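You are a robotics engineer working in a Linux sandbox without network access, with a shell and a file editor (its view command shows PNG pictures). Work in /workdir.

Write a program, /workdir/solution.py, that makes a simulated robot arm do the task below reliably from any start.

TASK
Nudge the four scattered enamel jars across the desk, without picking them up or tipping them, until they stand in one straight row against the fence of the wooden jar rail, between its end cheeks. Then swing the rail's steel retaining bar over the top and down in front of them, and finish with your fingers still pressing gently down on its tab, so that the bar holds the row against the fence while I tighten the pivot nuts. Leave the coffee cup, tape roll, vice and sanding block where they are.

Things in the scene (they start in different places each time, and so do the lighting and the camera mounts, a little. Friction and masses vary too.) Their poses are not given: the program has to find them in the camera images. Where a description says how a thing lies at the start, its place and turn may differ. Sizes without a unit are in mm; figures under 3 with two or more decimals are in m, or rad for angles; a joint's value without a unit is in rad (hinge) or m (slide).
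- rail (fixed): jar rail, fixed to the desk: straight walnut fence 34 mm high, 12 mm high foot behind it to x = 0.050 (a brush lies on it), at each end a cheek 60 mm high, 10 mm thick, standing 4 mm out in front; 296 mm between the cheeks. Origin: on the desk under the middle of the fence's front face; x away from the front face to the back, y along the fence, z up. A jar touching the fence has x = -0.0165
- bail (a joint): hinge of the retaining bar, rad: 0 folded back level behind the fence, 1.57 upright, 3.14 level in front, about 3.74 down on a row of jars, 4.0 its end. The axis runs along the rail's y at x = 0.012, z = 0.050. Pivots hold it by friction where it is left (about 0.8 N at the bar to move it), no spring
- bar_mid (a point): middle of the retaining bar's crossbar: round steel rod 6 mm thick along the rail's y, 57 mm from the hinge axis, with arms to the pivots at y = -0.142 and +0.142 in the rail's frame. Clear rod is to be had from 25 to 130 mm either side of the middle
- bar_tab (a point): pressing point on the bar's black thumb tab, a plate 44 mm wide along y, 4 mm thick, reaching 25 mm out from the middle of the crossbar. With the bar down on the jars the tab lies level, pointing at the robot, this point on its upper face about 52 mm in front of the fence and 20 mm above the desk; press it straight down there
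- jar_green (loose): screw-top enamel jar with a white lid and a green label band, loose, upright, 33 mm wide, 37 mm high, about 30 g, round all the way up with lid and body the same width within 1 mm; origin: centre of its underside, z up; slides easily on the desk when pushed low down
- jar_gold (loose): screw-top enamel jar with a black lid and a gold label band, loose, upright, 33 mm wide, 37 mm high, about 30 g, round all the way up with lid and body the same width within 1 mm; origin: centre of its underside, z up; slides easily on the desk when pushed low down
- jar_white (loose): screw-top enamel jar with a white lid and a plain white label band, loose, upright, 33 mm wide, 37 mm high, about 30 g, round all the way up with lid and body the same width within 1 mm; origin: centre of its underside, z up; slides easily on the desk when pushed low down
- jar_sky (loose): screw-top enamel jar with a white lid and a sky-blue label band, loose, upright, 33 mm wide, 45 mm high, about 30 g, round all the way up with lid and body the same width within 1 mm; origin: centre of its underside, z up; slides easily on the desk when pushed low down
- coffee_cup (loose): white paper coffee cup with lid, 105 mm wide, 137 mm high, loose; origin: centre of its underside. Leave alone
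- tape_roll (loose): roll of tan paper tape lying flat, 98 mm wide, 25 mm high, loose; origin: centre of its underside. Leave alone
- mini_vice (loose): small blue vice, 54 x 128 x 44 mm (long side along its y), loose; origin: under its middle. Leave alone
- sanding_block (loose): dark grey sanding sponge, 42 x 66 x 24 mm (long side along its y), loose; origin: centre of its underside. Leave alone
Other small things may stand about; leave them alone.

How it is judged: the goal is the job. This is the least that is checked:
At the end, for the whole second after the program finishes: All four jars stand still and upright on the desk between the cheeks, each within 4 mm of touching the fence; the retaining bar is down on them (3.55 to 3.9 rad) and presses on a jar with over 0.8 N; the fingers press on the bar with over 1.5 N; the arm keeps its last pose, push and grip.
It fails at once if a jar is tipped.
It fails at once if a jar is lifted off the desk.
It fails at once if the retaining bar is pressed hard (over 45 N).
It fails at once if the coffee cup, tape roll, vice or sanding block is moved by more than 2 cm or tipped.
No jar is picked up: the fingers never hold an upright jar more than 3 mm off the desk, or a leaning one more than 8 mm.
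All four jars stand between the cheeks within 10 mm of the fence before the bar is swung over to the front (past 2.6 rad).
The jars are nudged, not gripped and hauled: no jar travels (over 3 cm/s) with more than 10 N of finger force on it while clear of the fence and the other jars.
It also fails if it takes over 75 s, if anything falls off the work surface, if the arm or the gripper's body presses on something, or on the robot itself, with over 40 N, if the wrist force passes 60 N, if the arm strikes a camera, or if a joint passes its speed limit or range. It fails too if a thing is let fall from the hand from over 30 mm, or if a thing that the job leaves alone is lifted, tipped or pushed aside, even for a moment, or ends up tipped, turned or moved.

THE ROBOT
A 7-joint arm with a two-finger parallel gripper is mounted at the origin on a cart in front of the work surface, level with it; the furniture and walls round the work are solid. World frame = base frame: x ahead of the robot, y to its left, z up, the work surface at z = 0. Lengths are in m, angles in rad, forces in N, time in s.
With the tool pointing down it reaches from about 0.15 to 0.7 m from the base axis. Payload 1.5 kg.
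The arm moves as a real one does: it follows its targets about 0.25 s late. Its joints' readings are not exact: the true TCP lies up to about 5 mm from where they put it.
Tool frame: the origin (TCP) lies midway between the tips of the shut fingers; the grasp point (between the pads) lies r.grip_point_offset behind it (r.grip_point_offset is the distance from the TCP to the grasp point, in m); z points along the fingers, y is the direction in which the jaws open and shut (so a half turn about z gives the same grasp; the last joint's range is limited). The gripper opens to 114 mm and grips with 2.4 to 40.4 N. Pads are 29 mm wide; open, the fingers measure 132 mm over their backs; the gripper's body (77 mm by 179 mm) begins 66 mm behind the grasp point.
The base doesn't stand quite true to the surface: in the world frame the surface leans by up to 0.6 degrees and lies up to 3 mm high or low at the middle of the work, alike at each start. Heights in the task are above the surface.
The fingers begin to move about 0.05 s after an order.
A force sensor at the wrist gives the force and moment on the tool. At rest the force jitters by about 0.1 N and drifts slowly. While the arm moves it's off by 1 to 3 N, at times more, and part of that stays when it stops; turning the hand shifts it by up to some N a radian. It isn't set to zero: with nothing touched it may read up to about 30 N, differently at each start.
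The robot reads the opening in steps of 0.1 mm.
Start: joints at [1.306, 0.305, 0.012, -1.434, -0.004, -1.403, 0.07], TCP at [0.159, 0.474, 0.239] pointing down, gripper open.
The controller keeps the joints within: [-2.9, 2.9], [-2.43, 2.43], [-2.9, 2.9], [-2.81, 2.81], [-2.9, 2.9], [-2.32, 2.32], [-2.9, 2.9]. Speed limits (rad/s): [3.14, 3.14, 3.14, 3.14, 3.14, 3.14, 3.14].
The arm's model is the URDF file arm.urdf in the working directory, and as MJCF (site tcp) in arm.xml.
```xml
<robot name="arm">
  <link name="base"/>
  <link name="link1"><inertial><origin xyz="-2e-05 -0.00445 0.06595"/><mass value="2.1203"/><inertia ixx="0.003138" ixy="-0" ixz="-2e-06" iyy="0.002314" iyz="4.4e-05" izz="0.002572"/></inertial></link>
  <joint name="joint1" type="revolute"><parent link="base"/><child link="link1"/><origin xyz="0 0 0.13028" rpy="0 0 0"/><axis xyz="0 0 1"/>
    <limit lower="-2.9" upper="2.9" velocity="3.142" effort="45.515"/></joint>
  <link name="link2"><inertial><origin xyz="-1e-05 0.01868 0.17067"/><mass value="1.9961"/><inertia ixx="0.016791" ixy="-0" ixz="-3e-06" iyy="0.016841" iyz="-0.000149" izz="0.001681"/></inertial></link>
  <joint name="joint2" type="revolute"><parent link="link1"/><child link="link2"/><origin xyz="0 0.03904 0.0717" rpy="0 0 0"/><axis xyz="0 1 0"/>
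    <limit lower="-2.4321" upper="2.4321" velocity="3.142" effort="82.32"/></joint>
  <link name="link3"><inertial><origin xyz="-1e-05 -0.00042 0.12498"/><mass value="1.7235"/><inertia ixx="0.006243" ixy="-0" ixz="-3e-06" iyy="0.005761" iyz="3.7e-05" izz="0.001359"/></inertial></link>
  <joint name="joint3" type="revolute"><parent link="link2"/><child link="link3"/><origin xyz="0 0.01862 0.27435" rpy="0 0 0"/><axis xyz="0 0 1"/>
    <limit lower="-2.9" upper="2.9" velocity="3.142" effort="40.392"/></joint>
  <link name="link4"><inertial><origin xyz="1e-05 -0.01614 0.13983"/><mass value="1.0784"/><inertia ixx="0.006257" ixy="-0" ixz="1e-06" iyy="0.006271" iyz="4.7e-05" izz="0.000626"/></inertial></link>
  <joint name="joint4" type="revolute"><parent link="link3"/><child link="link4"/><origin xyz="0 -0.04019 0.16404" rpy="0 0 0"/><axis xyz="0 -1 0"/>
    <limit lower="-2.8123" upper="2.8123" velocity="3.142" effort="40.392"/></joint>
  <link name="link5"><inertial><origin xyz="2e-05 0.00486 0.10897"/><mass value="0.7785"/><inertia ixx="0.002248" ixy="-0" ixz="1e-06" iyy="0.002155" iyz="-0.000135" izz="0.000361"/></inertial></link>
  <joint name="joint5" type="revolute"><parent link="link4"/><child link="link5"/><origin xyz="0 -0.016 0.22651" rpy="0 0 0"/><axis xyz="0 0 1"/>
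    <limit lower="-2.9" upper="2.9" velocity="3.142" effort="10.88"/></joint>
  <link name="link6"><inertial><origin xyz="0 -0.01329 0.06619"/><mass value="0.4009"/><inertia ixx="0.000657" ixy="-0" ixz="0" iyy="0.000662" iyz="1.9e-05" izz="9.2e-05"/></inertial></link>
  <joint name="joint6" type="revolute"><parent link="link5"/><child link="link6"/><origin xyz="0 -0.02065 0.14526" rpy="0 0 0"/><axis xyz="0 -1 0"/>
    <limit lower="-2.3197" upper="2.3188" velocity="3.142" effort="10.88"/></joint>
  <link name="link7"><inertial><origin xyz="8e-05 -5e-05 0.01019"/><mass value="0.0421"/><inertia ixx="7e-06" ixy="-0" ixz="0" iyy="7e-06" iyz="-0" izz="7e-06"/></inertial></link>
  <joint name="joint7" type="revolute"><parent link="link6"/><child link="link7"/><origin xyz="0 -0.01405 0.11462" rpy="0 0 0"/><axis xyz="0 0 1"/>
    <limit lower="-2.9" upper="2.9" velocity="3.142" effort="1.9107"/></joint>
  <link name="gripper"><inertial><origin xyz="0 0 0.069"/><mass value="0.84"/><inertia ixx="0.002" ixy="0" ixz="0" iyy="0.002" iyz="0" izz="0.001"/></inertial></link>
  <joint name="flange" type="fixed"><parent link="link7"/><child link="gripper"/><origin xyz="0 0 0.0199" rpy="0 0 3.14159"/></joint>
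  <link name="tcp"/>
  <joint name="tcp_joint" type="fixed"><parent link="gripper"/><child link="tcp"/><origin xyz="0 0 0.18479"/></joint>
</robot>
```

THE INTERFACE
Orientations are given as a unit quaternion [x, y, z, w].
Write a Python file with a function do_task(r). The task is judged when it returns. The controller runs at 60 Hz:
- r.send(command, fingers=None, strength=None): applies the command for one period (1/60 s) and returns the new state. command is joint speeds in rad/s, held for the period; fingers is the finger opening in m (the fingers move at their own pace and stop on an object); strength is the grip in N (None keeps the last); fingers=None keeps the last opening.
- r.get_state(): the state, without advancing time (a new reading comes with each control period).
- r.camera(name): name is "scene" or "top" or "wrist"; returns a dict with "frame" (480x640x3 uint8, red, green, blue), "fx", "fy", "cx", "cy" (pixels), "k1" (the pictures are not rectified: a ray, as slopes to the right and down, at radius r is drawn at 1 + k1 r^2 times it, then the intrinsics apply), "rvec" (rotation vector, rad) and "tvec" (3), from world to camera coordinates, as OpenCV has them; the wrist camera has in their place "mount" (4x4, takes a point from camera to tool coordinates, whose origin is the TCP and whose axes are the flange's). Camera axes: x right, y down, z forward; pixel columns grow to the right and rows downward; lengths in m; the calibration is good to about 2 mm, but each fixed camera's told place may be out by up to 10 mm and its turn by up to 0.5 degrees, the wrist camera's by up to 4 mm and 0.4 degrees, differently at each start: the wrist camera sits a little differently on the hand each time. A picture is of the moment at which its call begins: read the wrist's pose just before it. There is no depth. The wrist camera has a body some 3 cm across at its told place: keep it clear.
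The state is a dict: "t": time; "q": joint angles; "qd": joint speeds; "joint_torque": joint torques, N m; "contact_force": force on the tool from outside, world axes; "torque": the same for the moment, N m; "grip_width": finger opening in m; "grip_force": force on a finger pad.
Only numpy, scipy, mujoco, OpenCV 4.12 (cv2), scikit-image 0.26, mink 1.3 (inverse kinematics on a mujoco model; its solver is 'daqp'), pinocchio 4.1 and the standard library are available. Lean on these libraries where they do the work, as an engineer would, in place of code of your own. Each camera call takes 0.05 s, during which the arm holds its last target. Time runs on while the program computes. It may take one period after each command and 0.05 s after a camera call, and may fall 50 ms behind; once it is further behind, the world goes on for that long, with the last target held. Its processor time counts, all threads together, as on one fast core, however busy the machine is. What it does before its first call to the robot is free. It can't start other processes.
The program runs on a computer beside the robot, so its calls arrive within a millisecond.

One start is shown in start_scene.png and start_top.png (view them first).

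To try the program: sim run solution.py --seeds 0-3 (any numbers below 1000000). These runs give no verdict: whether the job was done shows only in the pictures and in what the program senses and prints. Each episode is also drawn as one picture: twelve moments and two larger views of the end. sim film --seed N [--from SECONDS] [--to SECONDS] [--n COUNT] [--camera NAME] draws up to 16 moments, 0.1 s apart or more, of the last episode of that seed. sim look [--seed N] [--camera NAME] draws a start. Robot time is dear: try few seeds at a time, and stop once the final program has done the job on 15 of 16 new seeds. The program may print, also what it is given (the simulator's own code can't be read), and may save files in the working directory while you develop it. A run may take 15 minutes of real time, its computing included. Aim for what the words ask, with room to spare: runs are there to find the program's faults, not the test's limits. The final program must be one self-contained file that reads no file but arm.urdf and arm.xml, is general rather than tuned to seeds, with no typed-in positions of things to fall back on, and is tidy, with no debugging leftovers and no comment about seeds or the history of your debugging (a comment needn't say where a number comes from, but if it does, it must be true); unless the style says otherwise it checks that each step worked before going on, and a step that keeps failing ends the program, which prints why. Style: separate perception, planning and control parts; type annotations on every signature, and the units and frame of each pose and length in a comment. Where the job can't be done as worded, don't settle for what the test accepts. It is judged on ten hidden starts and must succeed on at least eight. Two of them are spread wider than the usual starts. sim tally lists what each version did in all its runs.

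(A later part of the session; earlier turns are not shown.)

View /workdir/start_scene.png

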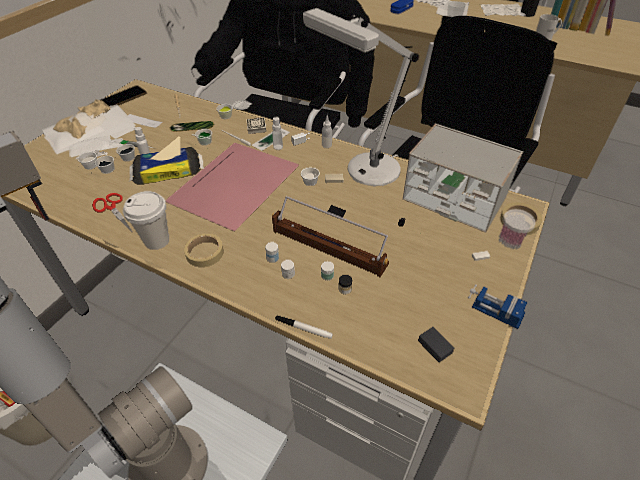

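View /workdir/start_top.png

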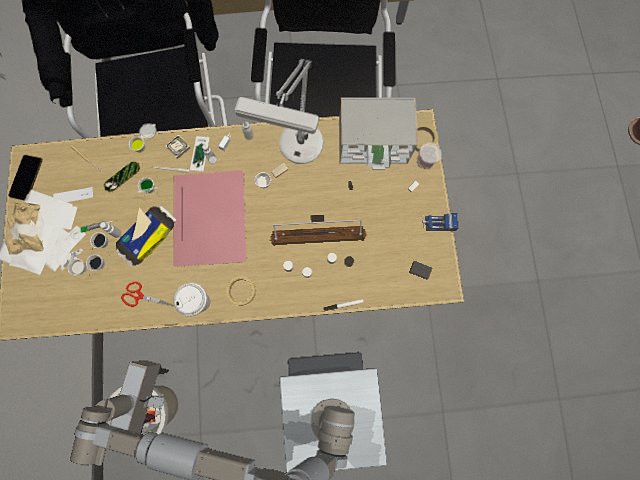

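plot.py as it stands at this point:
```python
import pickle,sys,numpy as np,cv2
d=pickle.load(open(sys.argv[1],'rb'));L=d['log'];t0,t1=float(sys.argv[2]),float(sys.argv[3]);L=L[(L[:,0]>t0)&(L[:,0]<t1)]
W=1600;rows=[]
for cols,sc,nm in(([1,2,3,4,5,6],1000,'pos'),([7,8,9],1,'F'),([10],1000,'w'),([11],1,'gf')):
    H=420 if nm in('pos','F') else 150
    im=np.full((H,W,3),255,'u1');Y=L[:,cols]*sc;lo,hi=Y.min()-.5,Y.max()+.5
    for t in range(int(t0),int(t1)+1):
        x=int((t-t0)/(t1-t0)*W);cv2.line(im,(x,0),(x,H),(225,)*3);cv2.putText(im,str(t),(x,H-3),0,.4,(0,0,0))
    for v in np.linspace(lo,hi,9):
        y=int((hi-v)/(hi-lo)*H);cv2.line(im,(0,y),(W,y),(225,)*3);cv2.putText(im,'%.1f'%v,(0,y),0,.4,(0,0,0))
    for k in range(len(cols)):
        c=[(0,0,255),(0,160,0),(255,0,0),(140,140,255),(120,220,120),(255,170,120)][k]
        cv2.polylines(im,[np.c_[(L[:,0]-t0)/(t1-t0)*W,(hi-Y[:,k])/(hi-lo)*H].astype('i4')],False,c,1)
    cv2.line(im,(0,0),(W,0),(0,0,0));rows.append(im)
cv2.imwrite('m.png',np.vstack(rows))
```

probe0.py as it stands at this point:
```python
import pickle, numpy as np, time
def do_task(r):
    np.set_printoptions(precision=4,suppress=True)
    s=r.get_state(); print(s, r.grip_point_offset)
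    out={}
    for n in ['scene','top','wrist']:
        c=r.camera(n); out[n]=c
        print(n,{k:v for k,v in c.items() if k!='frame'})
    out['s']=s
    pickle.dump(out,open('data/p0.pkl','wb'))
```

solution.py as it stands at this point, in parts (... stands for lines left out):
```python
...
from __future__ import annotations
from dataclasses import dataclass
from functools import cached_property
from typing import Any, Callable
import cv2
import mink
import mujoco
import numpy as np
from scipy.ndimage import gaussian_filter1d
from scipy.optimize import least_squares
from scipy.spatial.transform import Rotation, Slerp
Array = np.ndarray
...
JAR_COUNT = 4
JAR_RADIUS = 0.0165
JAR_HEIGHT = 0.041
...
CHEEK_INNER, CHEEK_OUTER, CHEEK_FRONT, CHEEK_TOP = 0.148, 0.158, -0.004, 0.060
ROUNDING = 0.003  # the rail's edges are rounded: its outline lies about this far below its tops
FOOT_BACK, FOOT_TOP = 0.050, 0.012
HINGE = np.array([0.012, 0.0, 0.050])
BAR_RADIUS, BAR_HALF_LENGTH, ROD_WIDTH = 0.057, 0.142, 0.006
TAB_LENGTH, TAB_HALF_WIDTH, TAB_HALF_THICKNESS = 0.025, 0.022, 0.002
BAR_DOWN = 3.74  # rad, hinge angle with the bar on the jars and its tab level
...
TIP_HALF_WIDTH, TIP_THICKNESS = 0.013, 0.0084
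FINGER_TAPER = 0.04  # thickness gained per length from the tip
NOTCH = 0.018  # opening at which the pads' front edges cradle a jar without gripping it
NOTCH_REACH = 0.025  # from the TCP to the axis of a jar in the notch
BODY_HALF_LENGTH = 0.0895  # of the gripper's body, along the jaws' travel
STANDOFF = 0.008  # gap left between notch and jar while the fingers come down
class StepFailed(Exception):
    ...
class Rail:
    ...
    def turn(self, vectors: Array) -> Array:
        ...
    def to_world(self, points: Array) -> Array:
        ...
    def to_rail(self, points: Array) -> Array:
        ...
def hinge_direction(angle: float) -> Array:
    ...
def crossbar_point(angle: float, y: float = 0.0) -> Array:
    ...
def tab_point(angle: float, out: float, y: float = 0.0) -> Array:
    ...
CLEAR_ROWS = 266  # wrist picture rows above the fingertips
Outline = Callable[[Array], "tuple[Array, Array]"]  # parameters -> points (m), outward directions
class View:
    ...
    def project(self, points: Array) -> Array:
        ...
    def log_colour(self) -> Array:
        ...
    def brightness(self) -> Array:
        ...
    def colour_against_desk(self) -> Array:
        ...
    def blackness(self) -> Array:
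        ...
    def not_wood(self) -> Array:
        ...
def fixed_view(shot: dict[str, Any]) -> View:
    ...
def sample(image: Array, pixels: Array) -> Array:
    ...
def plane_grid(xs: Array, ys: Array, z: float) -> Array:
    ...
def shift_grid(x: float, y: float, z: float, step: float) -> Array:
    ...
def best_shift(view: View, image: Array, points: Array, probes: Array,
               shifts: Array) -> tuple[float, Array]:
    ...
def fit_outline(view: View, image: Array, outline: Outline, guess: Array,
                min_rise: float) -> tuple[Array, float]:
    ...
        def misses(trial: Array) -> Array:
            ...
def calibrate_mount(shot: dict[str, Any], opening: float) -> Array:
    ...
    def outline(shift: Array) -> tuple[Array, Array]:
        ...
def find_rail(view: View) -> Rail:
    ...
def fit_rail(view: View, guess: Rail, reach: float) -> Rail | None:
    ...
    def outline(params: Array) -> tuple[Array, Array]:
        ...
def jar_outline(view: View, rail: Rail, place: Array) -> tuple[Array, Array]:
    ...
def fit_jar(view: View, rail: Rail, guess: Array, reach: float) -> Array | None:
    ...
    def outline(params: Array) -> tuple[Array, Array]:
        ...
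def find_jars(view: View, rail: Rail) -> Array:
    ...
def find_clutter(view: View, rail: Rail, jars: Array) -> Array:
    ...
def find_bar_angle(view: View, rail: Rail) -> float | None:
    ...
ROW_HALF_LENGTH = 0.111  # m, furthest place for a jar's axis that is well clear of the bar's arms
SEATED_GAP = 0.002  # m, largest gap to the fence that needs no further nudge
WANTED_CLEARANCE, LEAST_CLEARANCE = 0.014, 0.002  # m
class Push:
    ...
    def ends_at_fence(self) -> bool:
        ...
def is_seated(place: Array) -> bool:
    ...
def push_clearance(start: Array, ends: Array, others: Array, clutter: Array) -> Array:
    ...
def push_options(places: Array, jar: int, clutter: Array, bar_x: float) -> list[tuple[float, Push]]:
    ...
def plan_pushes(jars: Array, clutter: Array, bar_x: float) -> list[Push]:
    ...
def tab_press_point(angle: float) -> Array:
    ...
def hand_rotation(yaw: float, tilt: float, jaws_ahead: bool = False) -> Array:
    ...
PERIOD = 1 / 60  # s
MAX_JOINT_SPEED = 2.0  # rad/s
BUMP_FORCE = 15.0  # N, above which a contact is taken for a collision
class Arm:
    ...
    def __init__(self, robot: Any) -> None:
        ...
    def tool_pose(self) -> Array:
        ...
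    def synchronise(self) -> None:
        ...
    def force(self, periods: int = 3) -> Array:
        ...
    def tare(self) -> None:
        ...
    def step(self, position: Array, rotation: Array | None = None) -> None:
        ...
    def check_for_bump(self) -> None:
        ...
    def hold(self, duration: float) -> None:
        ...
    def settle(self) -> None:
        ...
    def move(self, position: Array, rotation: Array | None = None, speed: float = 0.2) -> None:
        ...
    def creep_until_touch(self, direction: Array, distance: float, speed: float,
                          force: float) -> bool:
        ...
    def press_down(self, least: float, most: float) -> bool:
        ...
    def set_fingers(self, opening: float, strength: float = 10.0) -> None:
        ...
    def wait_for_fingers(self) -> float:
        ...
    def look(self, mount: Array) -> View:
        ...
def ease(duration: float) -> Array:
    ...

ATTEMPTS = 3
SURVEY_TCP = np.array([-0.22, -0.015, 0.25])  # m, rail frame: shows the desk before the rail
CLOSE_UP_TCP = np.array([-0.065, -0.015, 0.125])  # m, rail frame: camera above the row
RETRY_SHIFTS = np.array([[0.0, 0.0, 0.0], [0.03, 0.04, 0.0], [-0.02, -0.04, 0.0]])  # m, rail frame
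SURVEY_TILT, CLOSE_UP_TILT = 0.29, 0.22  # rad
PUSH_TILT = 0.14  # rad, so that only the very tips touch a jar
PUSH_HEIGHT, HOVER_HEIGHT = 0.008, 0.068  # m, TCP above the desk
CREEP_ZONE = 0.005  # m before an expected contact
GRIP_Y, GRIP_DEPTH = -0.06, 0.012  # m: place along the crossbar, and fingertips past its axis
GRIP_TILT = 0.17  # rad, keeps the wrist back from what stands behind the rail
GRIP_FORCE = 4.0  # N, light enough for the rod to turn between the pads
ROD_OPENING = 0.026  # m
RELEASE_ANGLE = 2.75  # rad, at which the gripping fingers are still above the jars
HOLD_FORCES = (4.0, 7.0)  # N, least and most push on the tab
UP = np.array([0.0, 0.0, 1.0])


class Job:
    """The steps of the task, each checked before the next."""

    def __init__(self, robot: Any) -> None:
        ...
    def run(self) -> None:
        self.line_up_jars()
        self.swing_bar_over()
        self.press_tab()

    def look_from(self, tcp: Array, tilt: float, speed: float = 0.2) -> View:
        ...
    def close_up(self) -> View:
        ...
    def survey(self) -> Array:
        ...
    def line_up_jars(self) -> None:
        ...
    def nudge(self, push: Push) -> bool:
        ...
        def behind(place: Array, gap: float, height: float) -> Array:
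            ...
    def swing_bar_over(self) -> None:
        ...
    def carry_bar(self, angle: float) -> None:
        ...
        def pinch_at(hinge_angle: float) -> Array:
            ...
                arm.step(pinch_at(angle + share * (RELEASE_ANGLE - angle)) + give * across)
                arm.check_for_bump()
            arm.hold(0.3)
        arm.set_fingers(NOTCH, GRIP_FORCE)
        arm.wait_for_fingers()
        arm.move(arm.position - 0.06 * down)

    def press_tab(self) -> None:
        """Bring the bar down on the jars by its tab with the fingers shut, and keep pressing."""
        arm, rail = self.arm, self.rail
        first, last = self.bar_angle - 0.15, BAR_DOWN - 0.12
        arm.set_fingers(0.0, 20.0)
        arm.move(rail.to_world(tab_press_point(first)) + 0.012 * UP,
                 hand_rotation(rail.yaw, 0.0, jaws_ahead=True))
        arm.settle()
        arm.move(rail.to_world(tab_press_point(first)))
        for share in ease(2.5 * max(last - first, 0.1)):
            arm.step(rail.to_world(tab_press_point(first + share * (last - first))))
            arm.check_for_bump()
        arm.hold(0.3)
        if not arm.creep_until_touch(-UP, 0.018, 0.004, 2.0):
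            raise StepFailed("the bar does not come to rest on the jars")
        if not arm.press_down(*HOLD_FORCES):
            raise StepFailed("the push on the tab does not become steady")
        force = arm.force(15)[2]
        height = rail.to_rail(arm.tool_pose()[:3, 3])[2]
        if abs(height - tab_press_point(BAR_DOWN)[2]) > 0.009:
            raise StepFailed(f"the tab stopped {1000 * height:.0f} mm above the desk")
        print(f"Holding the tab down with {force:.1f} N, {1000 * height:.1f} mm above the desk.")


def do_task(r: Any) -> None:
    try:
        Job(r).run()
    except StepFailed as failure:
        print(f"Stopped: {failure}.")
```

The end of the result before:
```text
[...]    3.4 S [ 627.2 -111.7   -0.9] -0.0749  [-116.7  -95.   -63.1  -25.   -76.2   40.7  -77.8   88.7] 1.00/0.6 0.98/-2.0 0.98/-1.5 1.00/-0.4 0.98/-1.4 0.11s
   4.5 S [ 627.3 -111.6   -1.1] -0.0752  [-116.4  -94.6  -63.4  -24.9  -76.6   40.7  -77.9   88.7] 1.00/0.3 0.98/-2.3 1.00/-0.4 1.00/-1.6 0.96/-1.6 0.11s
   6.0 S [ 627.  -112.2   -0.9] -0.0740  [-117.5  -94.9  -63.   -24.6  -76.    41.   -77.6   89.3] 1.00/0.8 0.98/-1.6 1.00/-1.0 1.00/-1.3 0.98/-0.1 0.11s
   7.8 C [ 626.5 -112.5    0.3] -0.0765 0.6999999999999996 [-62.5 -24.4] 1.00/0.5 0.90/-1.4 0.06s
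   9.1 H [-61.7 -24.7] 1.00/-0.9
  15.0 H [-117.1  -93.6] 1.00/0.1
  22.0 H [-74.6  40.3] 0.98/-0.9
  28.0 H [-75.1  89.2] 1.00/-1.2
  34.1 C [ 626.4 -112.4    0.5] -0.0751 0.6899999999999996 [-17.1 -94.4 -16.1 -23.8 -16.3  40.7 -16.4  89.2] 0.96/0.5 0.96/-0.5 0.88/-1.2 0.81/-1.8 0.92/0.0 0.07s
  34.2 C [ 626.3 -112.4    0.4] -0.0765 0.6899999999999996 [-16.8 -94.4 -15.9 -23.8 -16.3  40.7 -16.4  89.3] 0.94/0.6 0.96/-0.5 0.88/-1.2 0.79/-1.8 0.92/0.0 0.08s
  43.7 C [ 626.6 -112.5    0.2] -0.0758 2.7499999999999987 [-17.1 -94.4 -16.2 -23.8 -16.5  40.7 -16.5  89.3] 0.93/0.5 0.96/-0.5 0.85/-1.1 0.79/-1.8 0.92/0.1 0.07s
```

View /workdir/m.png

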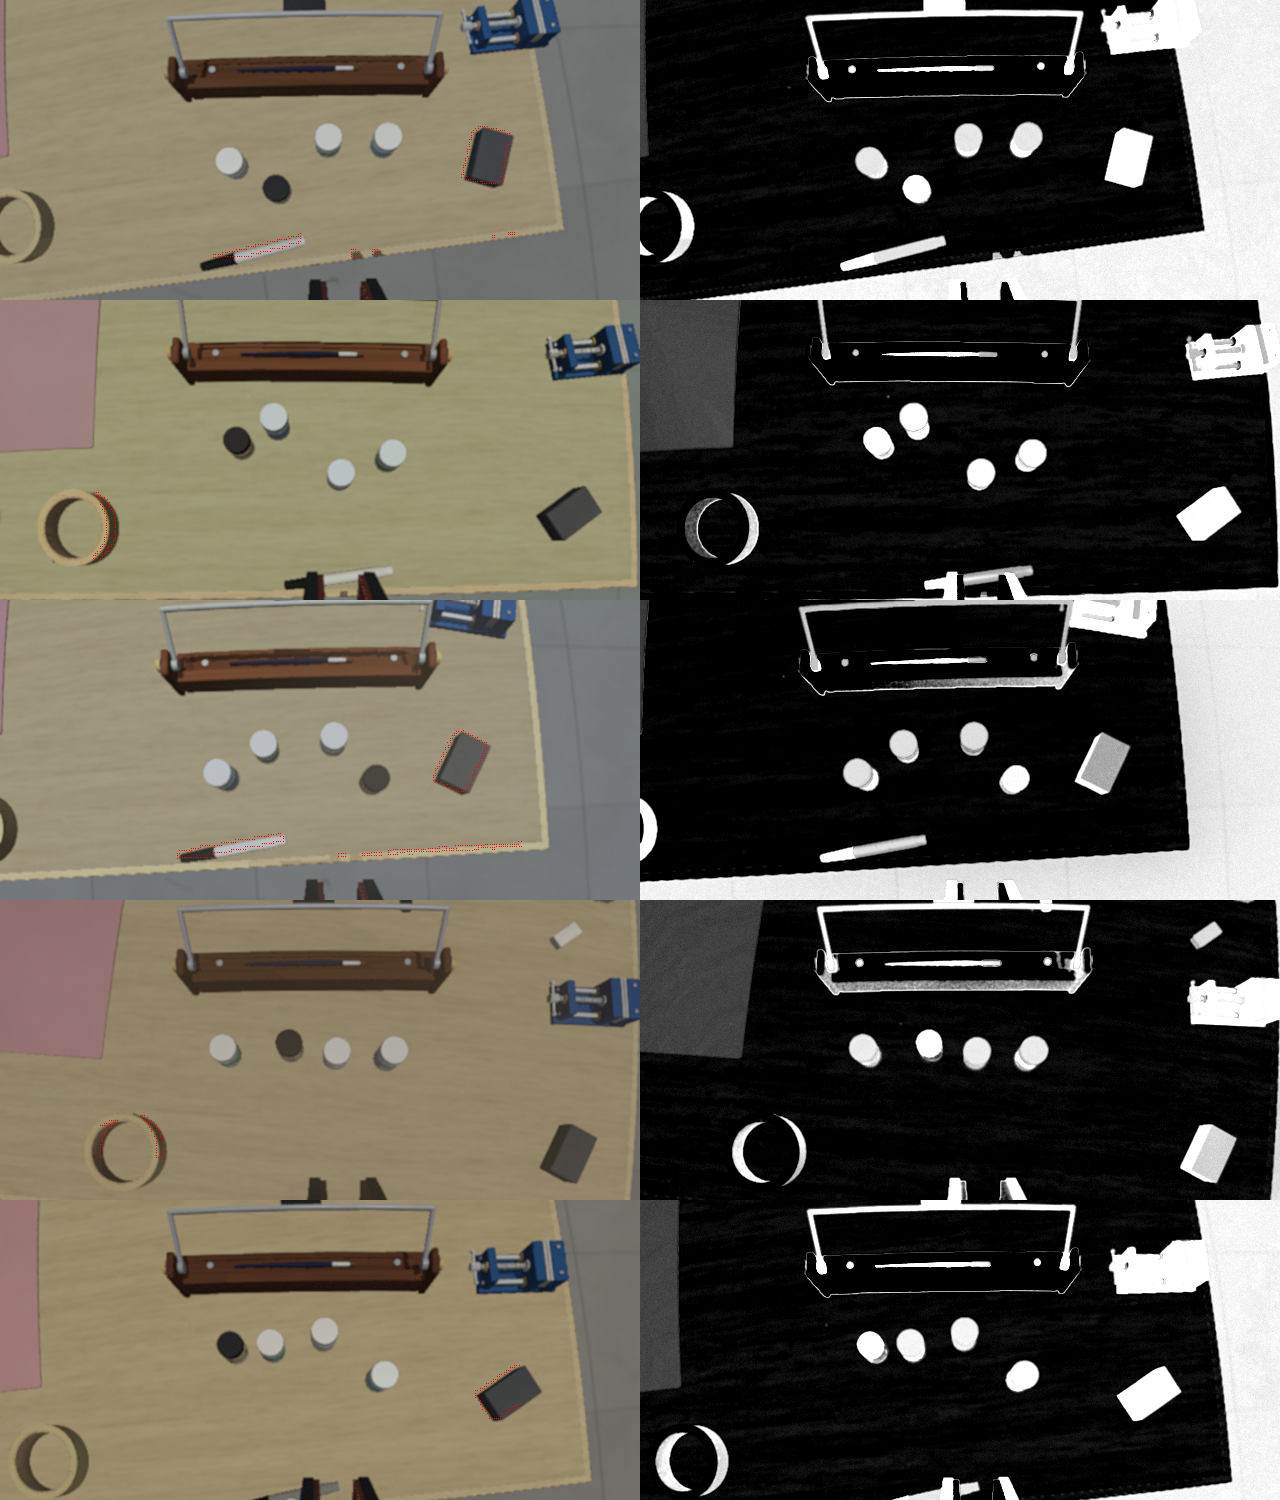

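```bash
cd /workdir; cat solution.py wrap.txt > dev.py; sim run dev.py --seeds 14,16,17,8
```

```text
seed 14: ran (51.36 s, 0.28 s of it while the program computed)
  peaks (forces smoothed over 0.04 s; joint_speed as a share of its limit): {'wrist_N': 6.95, 'joint_speed': 0.53}
  printed:
    shift [ 2.3 -0.1  0.8]
    t3.2 survey [ 6.481e+02 -1.980e+01 -3.000e-01] 0.0928 89
    t5.0 closeup [647.6 -20.    0.8] 0.091
      t10.2 creep True [-41.1  29.8   7.1]
    t11.2 nudge True [-78.  30.] [-16.  30.]
      t16.3 creep True [-41.2 -26.9   7.2]
    t17.4 nudge True [-88. -27.] [-16. -27.]
      t22.5 creep True [-41.4 108.6   7.2]
    t23.6 nudge True [-83. 110.] [-16. 110.]
      t29.1 creep True [-40.8 -93.3   7.1]
    t30.2 nudge True [-89. -93.] [-16. -93.]
    t31.5 closeup [ 6.478e+02 -1.990e+01  5.000e-01] 0.0904
    Jars in a row; gaps to the fence [-0.2 -0.6 -0.2  0.1] mm.
    t41.0 closeup [ 6.477e+02 -2.010e+01  4.000e-01] 0.0916
    Bar swung from 0.78 to 2.70 rad.
      t48.9 creep True [-55.2   0.4  20. ]
    Holding the tab down with 5.9 N, 19.5 mm above the desk.
    data/r_010_0200.pkl
seed 16: ran (52.83 s, 0.28 s of it while the program computed)
  peaks (forces smoothed over 0.04 s; joint_speed as a share of its limit): {'wrist_N': 6.7, 'joint_speed': 0.55}
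  printed:
    shift [2.8 1.4 2.6]
    t3.5 survey [ 566.3 -162.9   -0.6] -0.0292 365
    t5.5 closeup [ 566.  -162.3    1.4] -0.0328
      t10.7 creep True [-41.   45.    7.4]
    t11.8 nudge True [-81.  44.] [-16.  44.]
      t17.6 creep True [-41.1  97.6   7.4]
    t18.6 nudge True [-114.   98.] [-16.  98.]
      t24.7 creep True [-40.5 -91.1   7.5]
    t25.8 nudge True [-125.  -88.] [-16. -93.]
      t30.7 creep True [-40.6 -38.7   7.4]
    t31.8 nudge True [-73. -40.] [-16. -40.]
    t33.0 closeup [ 566.1 -162.4    1.3] -0.0317
    Jars in a row; gaps to the fence [ 0.   0.1 -0.  -0.2] mm.
    t42.5 closeup [ 566.  -162.5    1.2] -0.0312
    Bar swung from 0.76 to 2.71 rad.
      t50.3 creep True [-55.3  -0.   20. ]
    Holding the tab down with 5.9 N, 19.2 mm above the desk.
    data/r_009_1624.pkl
seed 17: ran (51.76 s, 0.28 s of it while the program computed)
  peaks (forces smoothed over 0.04 s; joint_speed as a share of its limit): {'wrist_N': 6.42, 'joint_speed': 0.52}
  printed:
    shift [-1.5  1.6  2.8]
    t3.1 survey [617.  -38.5  -1.1] -0.0275 88
    t5.0 closeup [ 6.16e+02 -3.72e+01  5.00e-01] -0.0305
      t11.0 creep True [-41.1 -38.5   7.2]
    t12.1 nudge True [-125.  -38.] [-16. -38.]
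      t17.5 creep True [-40.6 -99.    7.2]
    t18.6 nudge True [-101.  -99.] [-16. -99.]
      t23.8 creep True [-41.4  93.9   7.1]
    t24.9 nudge True [-87.  86.] [-16.  99.]
      t29.3 creep True [-41.5  40.6   6.9]
    t30.4 nudge True [-60.  42.] [-16.  42.]
    t31.7 closeup [ 6.161e+02 -3.710e+01  6.000e-01] -0.0284
    Jars in a row; gaps to the fence [0.2 0.1 0.1 0.4] mm.
    t41.4 closeup [ 6.16e+02 -3.72e+01  6.00e-01] -0.0289
    Bar swung from 0.51 to 2.70 rad.
      t49.3 creep True [-55.3   0.4  20. ]
    Holding the tab down with 6.1 N, 19.5 mm above the desk.
    data/r_008_0371.pkl
seed 8: ran (52.03 s, 0.27 s of it while the program computed)
  peaks (forces smoothed over 0.04 s; joint_speed as a share of its limit): {'wrist_N': 6.13, 'joint_speed': 0.54}
  printed:
    shift [1.9 2.3 1.4]
    t3.2 survey [571.8 -53.2  -1.3] 0.0734 259
    t5.3 closeup [ 5.713e+02 -5.220e+01  4.000e-01] 0.0733
      t10.8 creep True [-41.1 -98.3   7.5]
    t11.9 nudge True [-101.  -99.] [-16. -99.]
      t17.3 creep True [-40.8 -38.1   7.5]
    t18.4 nudge True [-94. -39.] [-16. -39.]
      t24.1 creep True [-41.4  41.7   7.5]
    t25.2 nudge True [-112.   43.] [-16.  43.]
      t30.2 creep True [-41.6 100.8   7.5]
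    t31.3 nudge True [-87. 101.] [-16. 101.]
    t32.7 closeup [ 5.713e+02 -5.210e+01  5.000e-01] 0.0706
    Jars in a row; gaps to the fence [-0.2 -0.4 -0.4  0.1] mm.
    t42.0 closeup [ 5.713e+02 -5.220e+01  3.000e-01] 0.0716
    Bar swung from 0.90 to 2.74 rad.
      t49.5 creep True [-55.2   0.5  20.7]
    Holding the tab down with 6.2 N, 20.0 mm above the desk.
    data/r_011_0521.pkl
seed 8 drawn, picture: /workdir/pics/film_17_8.png
seed 14 drawn, picture: /workdir/pics/film_17_14.png
seed 16 drawn, picture: /workdir/pics/film_17_16.png
seed 17 drawn, picture: /workdir/pics/film_17_17.png
4 run
```

```bash
cd /workdir; python plot.py data/r_008_0371.pkl 28 51; cp m.png m2.png; sim film --seed 17 --from 33 --to 51 --n 16 --camera wrist; sim film --seed 14 --from 32 --to 38 --n 6 --camera scene
```

View /workdir/m2.png

```text
picture: /workdir/pics/part_0_17.png
picture: /workdir/pics/part_1_14.png
```

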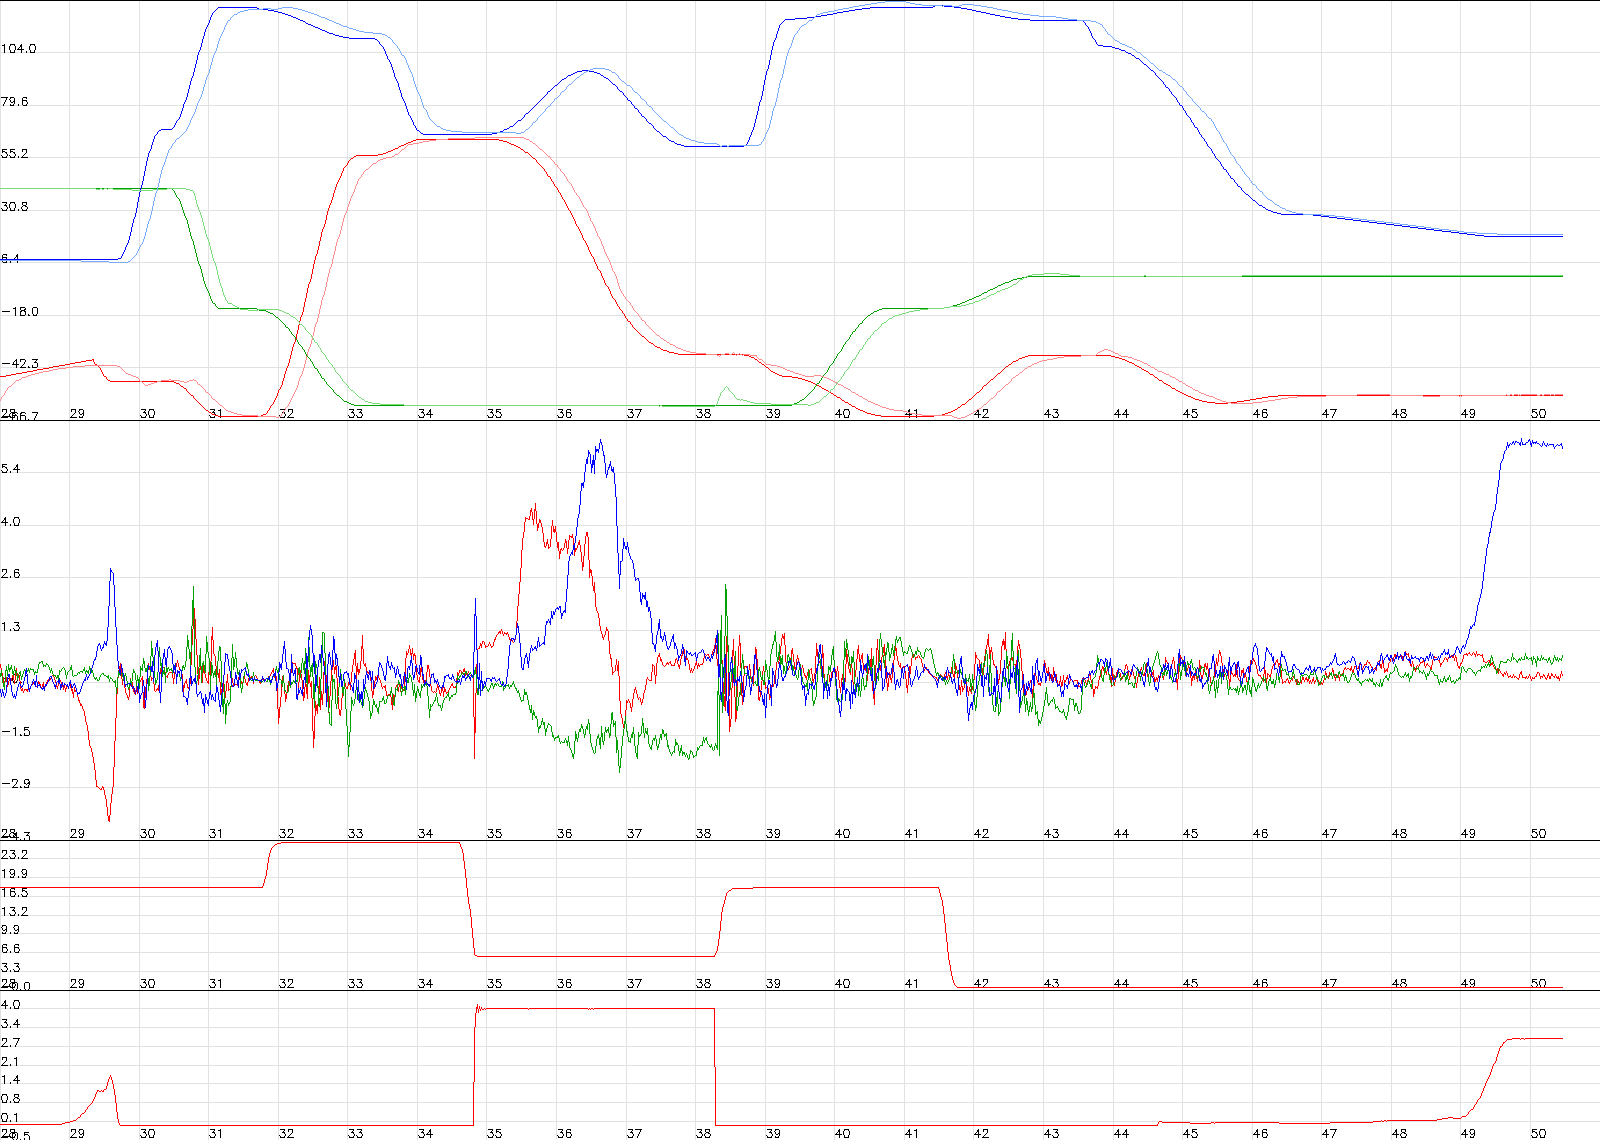

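View /workdir/pics/part_0_17.png

View /workdir/pics/part_1_14.png

```bash
cd /workdir; cat > off8.py <<'E'
import pickle,glob,sys,numpy as np
np.set_printoptions(precision=1,suppress=True)
for f in sorted(glob.glob(sys.argv[1])):
    L=pickle.load(open(f,'rb'))['log']
    if len(L)<1000:continue
    z=L[:,6];i0=np.where((z[:-1]>.05)&(z[1:]<=.05))[0][:-1];out=[]
    for i in i0:
        j=i+np.argmax(z[i:]<.011);dev=(L[i:j,4:6]-L[j,1:3])*1000;k=j+np.argmax(z[j:]>.015)
        out.append('dx%.1f dy%.1f z%.1f-%.1f |'%(dev[:,0].max(),np.abs(dev[:,1]).max(),z[j:k].min()*1000,z[j+15:k-20].max()*1000))
    print(f,*out)
E
python off8.py 'data/r_*'
```

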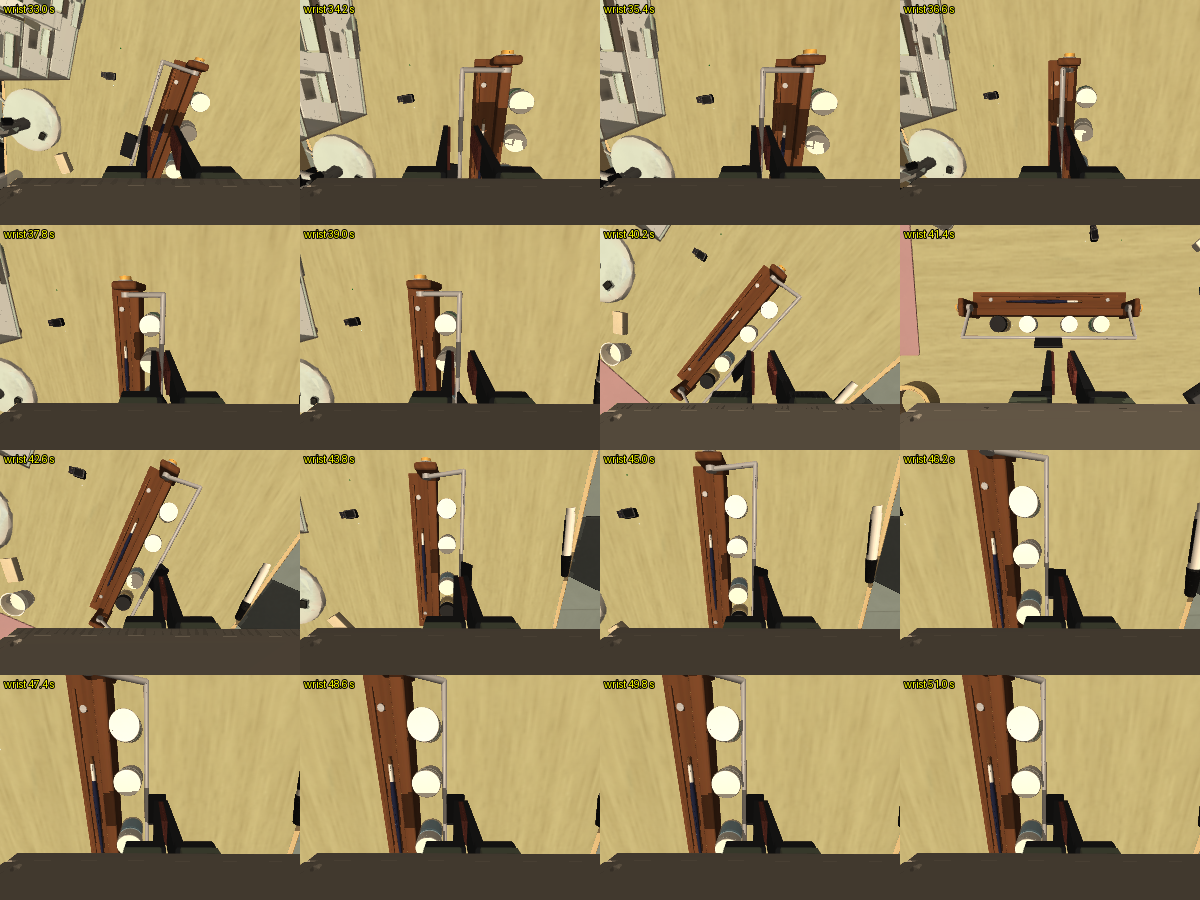

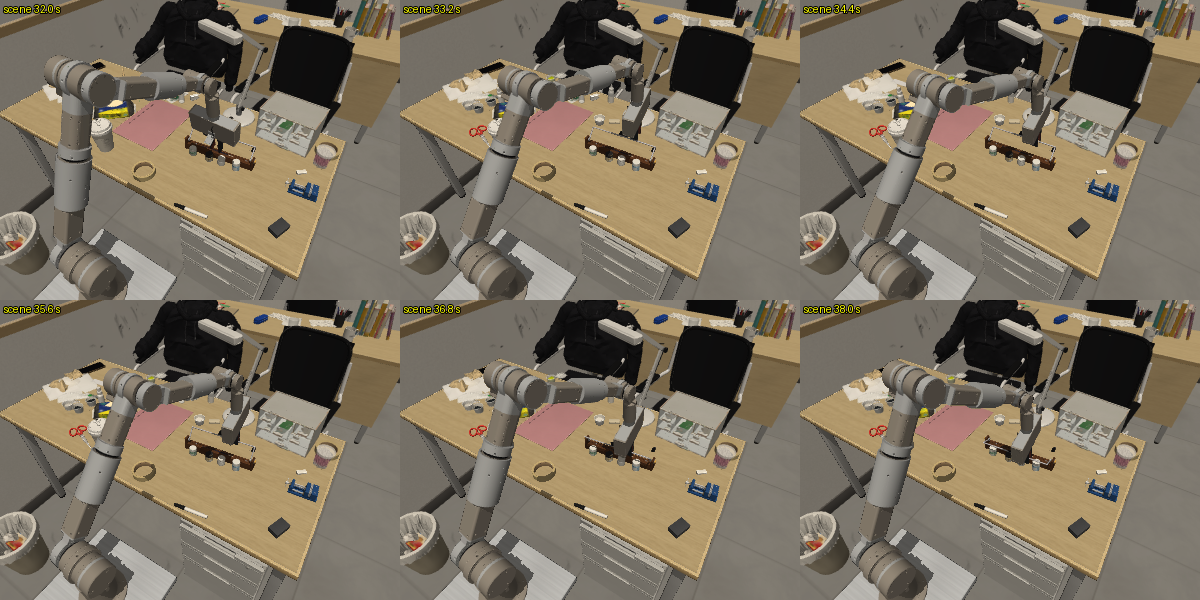

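```text
data/r_003_1593.pkl dx2.3 dy0.2 z2.0-8.6 | dx0.4 dy0.2 z6.8-8.0 | dx0.2 dy1.0 z6.7-8.2 | dx3.2 dy1.1 z6.8-8.1 | dx-0.1 dy1.3 z6.7-8.4 |
data/r_007_1124.pkl dx-0.1 dy0.8 z5.8-7.9 | dx1.2 dy1.7 z6.0-8.1 | dx0.5 dy1.1 z6.0-8.0 | dx-0.2 dy1.3 z5.8-8.0 |
data/r_008_0371.pkl dx-0.0 dy0.4 z5.9-8.1 | dx-0.2 dy0.8 z5.7-7.9 | dx0.1 dy1.4 z5.9-7.9 | dx2.3 dy0.4 z6.4-7.7 |
data/r_009_1624.pkl dx0.3 dy1.2 z6.5-8.1 | dx1.7 dy2.6 z6.5-8.2 | dx0.3 dy1.1 z6.1-8.2 | dx0.4 dy1.2 z6.3-8.1 |
data/r_010_0200.pkl dx-0.1 dy0.5 z5.6-7.8 | dx0.3 dy0.4 z5.5-7.9 | dx0.3 dy0.4 z5.6-7.8 | dx1.2 dy0.8 z5.5-7.9 |
data/r_011_0521.pkl dx-0.3 dy0.2 z6.4-8.3 | dx0.0 dy0.5 z6.5-8.3 | dx1.5 dy1.0 z6.7-8.2 | dx0.5 dy0.6 z6.6-8.1 |
```

```bash
cd /workdir; python - <<'E'
s=open('solution.py').read()
def rep(a,b):
    global s
    assert s.count(a)==1,(a,s.count(a)); s=s.replace(a,b)
def between(a,b,new):
    global s
    i=s.index(a);j=s.index(b,i);s=s[:i]+new+s[j:]
rep("PUSH_HEIGHT, HOVER_HEIGHT = 0.008, 0.068","PUSH_HEIGHT, HOVER_HEIGHT = 0.0095, 0.070")
rep("HOLD_FORCES = (4.0, 7.0)","HOLD_FORCES = (3.5, 7.0)")
rep("        self.press_tab()\n","        self.hold_bar_down()\n")
between("    def press_tab(self)","def do_task",'''    def hold_bar_down(self) -> None:
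        """Press the tab until it rests, under a steady push, at the height it has on the jars."""
        arm = self.arm
        for _ in range(ATTEMPTS):
            steady = self.press_tab()
            height = self.rail.to_rail(arm.tool_pose()[:3, 3])[2]
            outcome = f"{arm.force(15)[2]:.1f} N, {1000 * height:.1f} mm above the desk"
            if steady and abs(height - tab_press_point(BAR_DOWN)[2]) < TAB_TOLERANCE:
                print(f"Holding the tab down with {outcome}.")
                return
            arm.move(arm.position + (CLOSE_UP_TCP[2] - height) * UP)
            self.close_up()
        raise StepFailed(f"the bar does not come to rest on the jars ({outcome})")

    def press_tab(self) -> bool:
        """Follow the tab down its arc with the fingers shut; True if it ends in a steady push."""
        arm, rail = self.arm, self.rail
        last = BAR_DOWN - 0.12
        first = min(self.bar_angle - 0.15, RELEASE_ANGLE)
        arm.set_fingers(0.0, 20.0)
        arm.move(rail.to_world(tab_press_point(first)) + 0.012 * UP,
                 hand_rotation(rail.yaw, 0.0, jaws_ahead=True))
        arm.settle()
        arm.move(rail.to_world(tab_press_point(first)), speed=0.03)
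        for share in ease(2.5 * (last - first)):
            arm.step(rail.to_world(tab_press_point(first + share * (last - first))))
            arm.check_for_bump()
        arm.hold(0.3)
        return arm.creep_until_touch(-UP, 0.018, 0.004, 2.0) and arm.press_down(*HOLD_FORCES)


''')
rep("HOLD_FORCES =","TAB_TOLERANCE = 0.006  # m, about 0.1 rad of the bar\nHOLD_FORCES =")
open('solution.py','w').write(s)
E
mkdir -p looks; for s in $(seq 100 139); do for c in wrist top; do p=$(sim look --seed $s --camera $c | awk '{print $2}'); cp $p looks/${c}_$s.png; done; done
cat > off9.py <<'E'
import pickle,glob,numpy as np,cv2,solution as S,builtins
np.set_printoptions(precision=1,suppress=True,linewidth=160)
d=pickle.load(open('data/p0.pkl','rb'))
of=S.fit_outline;R=[]
def fo(*a):
    r=of(*a);R.append(r);return r
S.fit_outline=fo
B=[]
def mx(*a,**k):
    r=builtins.max(*a,**k);B.append(r);return r
S.max=mx;ims=[]
for s in range(100,140):
    w=cv2.imread(f'looks/wrist_{s}.png')[...,::-1].copy();t=cv2.imread(f'looks/top_{s}.png')[...,::-1].copy()
    try:S.calibrate_mount(dict(d['wrist'],frame=w),.1142)
    except S.StepFailed as e:print(e)
    v=S.fixed_view(dict(d['top'],frame=t))
    try:r=S.find_rail(v)
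    except S.StepFailed as e:print(e)
    print(s,R[-1][0]*1000,'%.2f'%R[-1][1],'| top %.2f'%B[-1][0],r.origin*1000,'%.2f'%r.yaw)
    for p in v.project(r.to_world(np.array([[0,y,.02] for y in(-.158,0,.158)]))):cv2.circle(t,(int(p[0]),int(p[1])),2,(0,255,0),-1)
    ims.append(t[170:330,230:480,::-1])
cv2.imwrite('m.png',np.vstack([np.hstack(ims[k:k+5]) for k in range(0,40,5)]))
E
python off9.py
```

View /workdir/m.png

```text
100 [-3.2 -1.3 -0.8] 1.00 | top 0.64 [630.   15.6   0. ] 0.02
101 [-2.4 -0.1 -1.7] 1.00 | top 0.86 [621.  -22.6   0. ] -0.02
102 [ 0.7 -1.2  3.4] 1.00 | top 0.69 [609.   49.4   0. ] -0.02
103 [-2.4  0.9 -0.8] 1.00 | top 0.82 [567.1 -55.2   0. ] 0.09
104 [-2.4 -1.7 -2. ] 1.00 | top 0.83 [624.  -48.3   0. ] 0.05
105 [ 0.3  3.  -1.4] 1.00 | top 0.81 [630.   12.6   0. ] 0.02
106 [-0.3 -0.5 -1.6] 1.00 | top 0.83 [651.    4.4   0. ] -0.02
107 [-0.6  0.4  1. ] 1.00 | top 0.82 [588.   40.4   0. ] -0.02
108 [-3.5 -1.4  1.9] 1.00 | top 0.84 [ 636.  -132.7    0. ] -0.05
109 [ 0.2  2.7 -1.1] 1.00 | top 0.83 [621.   61.4   0. ] -0.02
110 [-2.9 -0.9 -2.4] 1.00 | top 0.84 [603.   70.4   0. ] -0.02
111 [-1.7  0.2 -0.4] 1.00 | top 0.80 [ 591.  -159.3    0. ] 0.05
112 [ 0.   1.7 -1.9] 1.00 | top 0.86 [618.3 -13.1   0. ] -0.16
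113 [ 2.6 -0.4  0. ] 1.00 | top 0.80 [582.   27.6   0. ] 0.02
114 [-2.  -0.7  2. ] 1.00 | top 0.82 [ 612.  -108.3    0. ] 0.05
115 [ 0.8 -1.1  3.9] 1.00 | top 0.85 [576.1 -94.2   0. ] 0.09
116 [ 2.5 -3.3  0.3] 1.00 | top 0.80 [549.1 -91.2   0. ] 0.09
117 [ 0.6 -0.7  3.7] 1.00 | top 0.85 [615.   26.3   0. ] -0.05
118 [-0.6 -2.4  0.9] 1.00 | top 0.85 [615.1 -14.8   0. ] -0.09
119 [-4.8 -0.1 -2.6] 1.00 | top 0.84 [636.  -10.6   0. ] -0.02
120 [-0.2 -2.9  1.5] 1.00 | top 0.83 [663.   41.7   0. ] 0.05
121 [ 1.8  1.7 -1.4] 1.00 | top 0.76 [621.3 -83.9   0. ] 0.16
122 [-2.1 -0.4  1.7] 1.00 | top 0.69 [603.  -60.7   0. ] -0.05
123 [-1.1 -1.2 -2. ] 1.00 | top 0.85 [618.1 -92.8   0. ] -0.09
124 [-3.  -0.3  1.2] 1.00 | top 0.81 [ 552.  -129.7    0. ] -0.05
125 [-0.6  0.5 -1.2] 1.00 | top 0.74 [657.1 -23.8   0. ] -0.09
126 [-1.3 -2.  -0.5] 1.00 | top 0.83 [612.2  -8.    0. ] 0.12
127 [-2.  -2.   1.4] 1.00 | top 0.78 [ 621.1 -142.2    0. ] 0.09
128 [2.  1.2 0.3] 1.00 | top 0.81 [657.  -83.4   0. ] 0.02
129 [-2.3 -2.6  0.4] 1.00 | top 0.82 [ 603.  -126.3    0. ] 0.05
130 [-2.4  3.  -0.3] 1.00 | top 0.78 [606.   45.6   0. ] 0.02
131 [ 1.  -2.1  1.3] 1.00 | top 0.82 [660.1 -11.8   0. ] -0.09
132 [-0.5  0.7 -1.5] 1.00 | top 0.84 [654.  -99.3   0. ] 0.05
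133 [ 1.9 -1.1 -0.9] 1.00 | top 0.77 [624.  -44.4   0. ] 0.02
134 [ 1.2 -3.8  2.4] 1.00 | top 0.80 [609.1  40.8   0. ] 0.09
135 [-1.8 -2.1  3.3] 1.00 | top 0.71 [660.1  16.8   0. ] 0.09
136 [ 0.4 -4.1  2.2] 1.00 | top 0.79 [657.1 -35.8   0. ] -0.09
137 [2.9 0.4 0.6] 1.00 | top 0.85 [666.   20.7   0. ] 0.05
138 [ 0.8 -5.7 -0.5] 1.00 | top 0.71 [603.1 -91.2   0. ] 0.09
139 [-2.8 -1.8 -2.1] 1.00 | top 0.80 [582.2 -32.    0. ] -0.12
```

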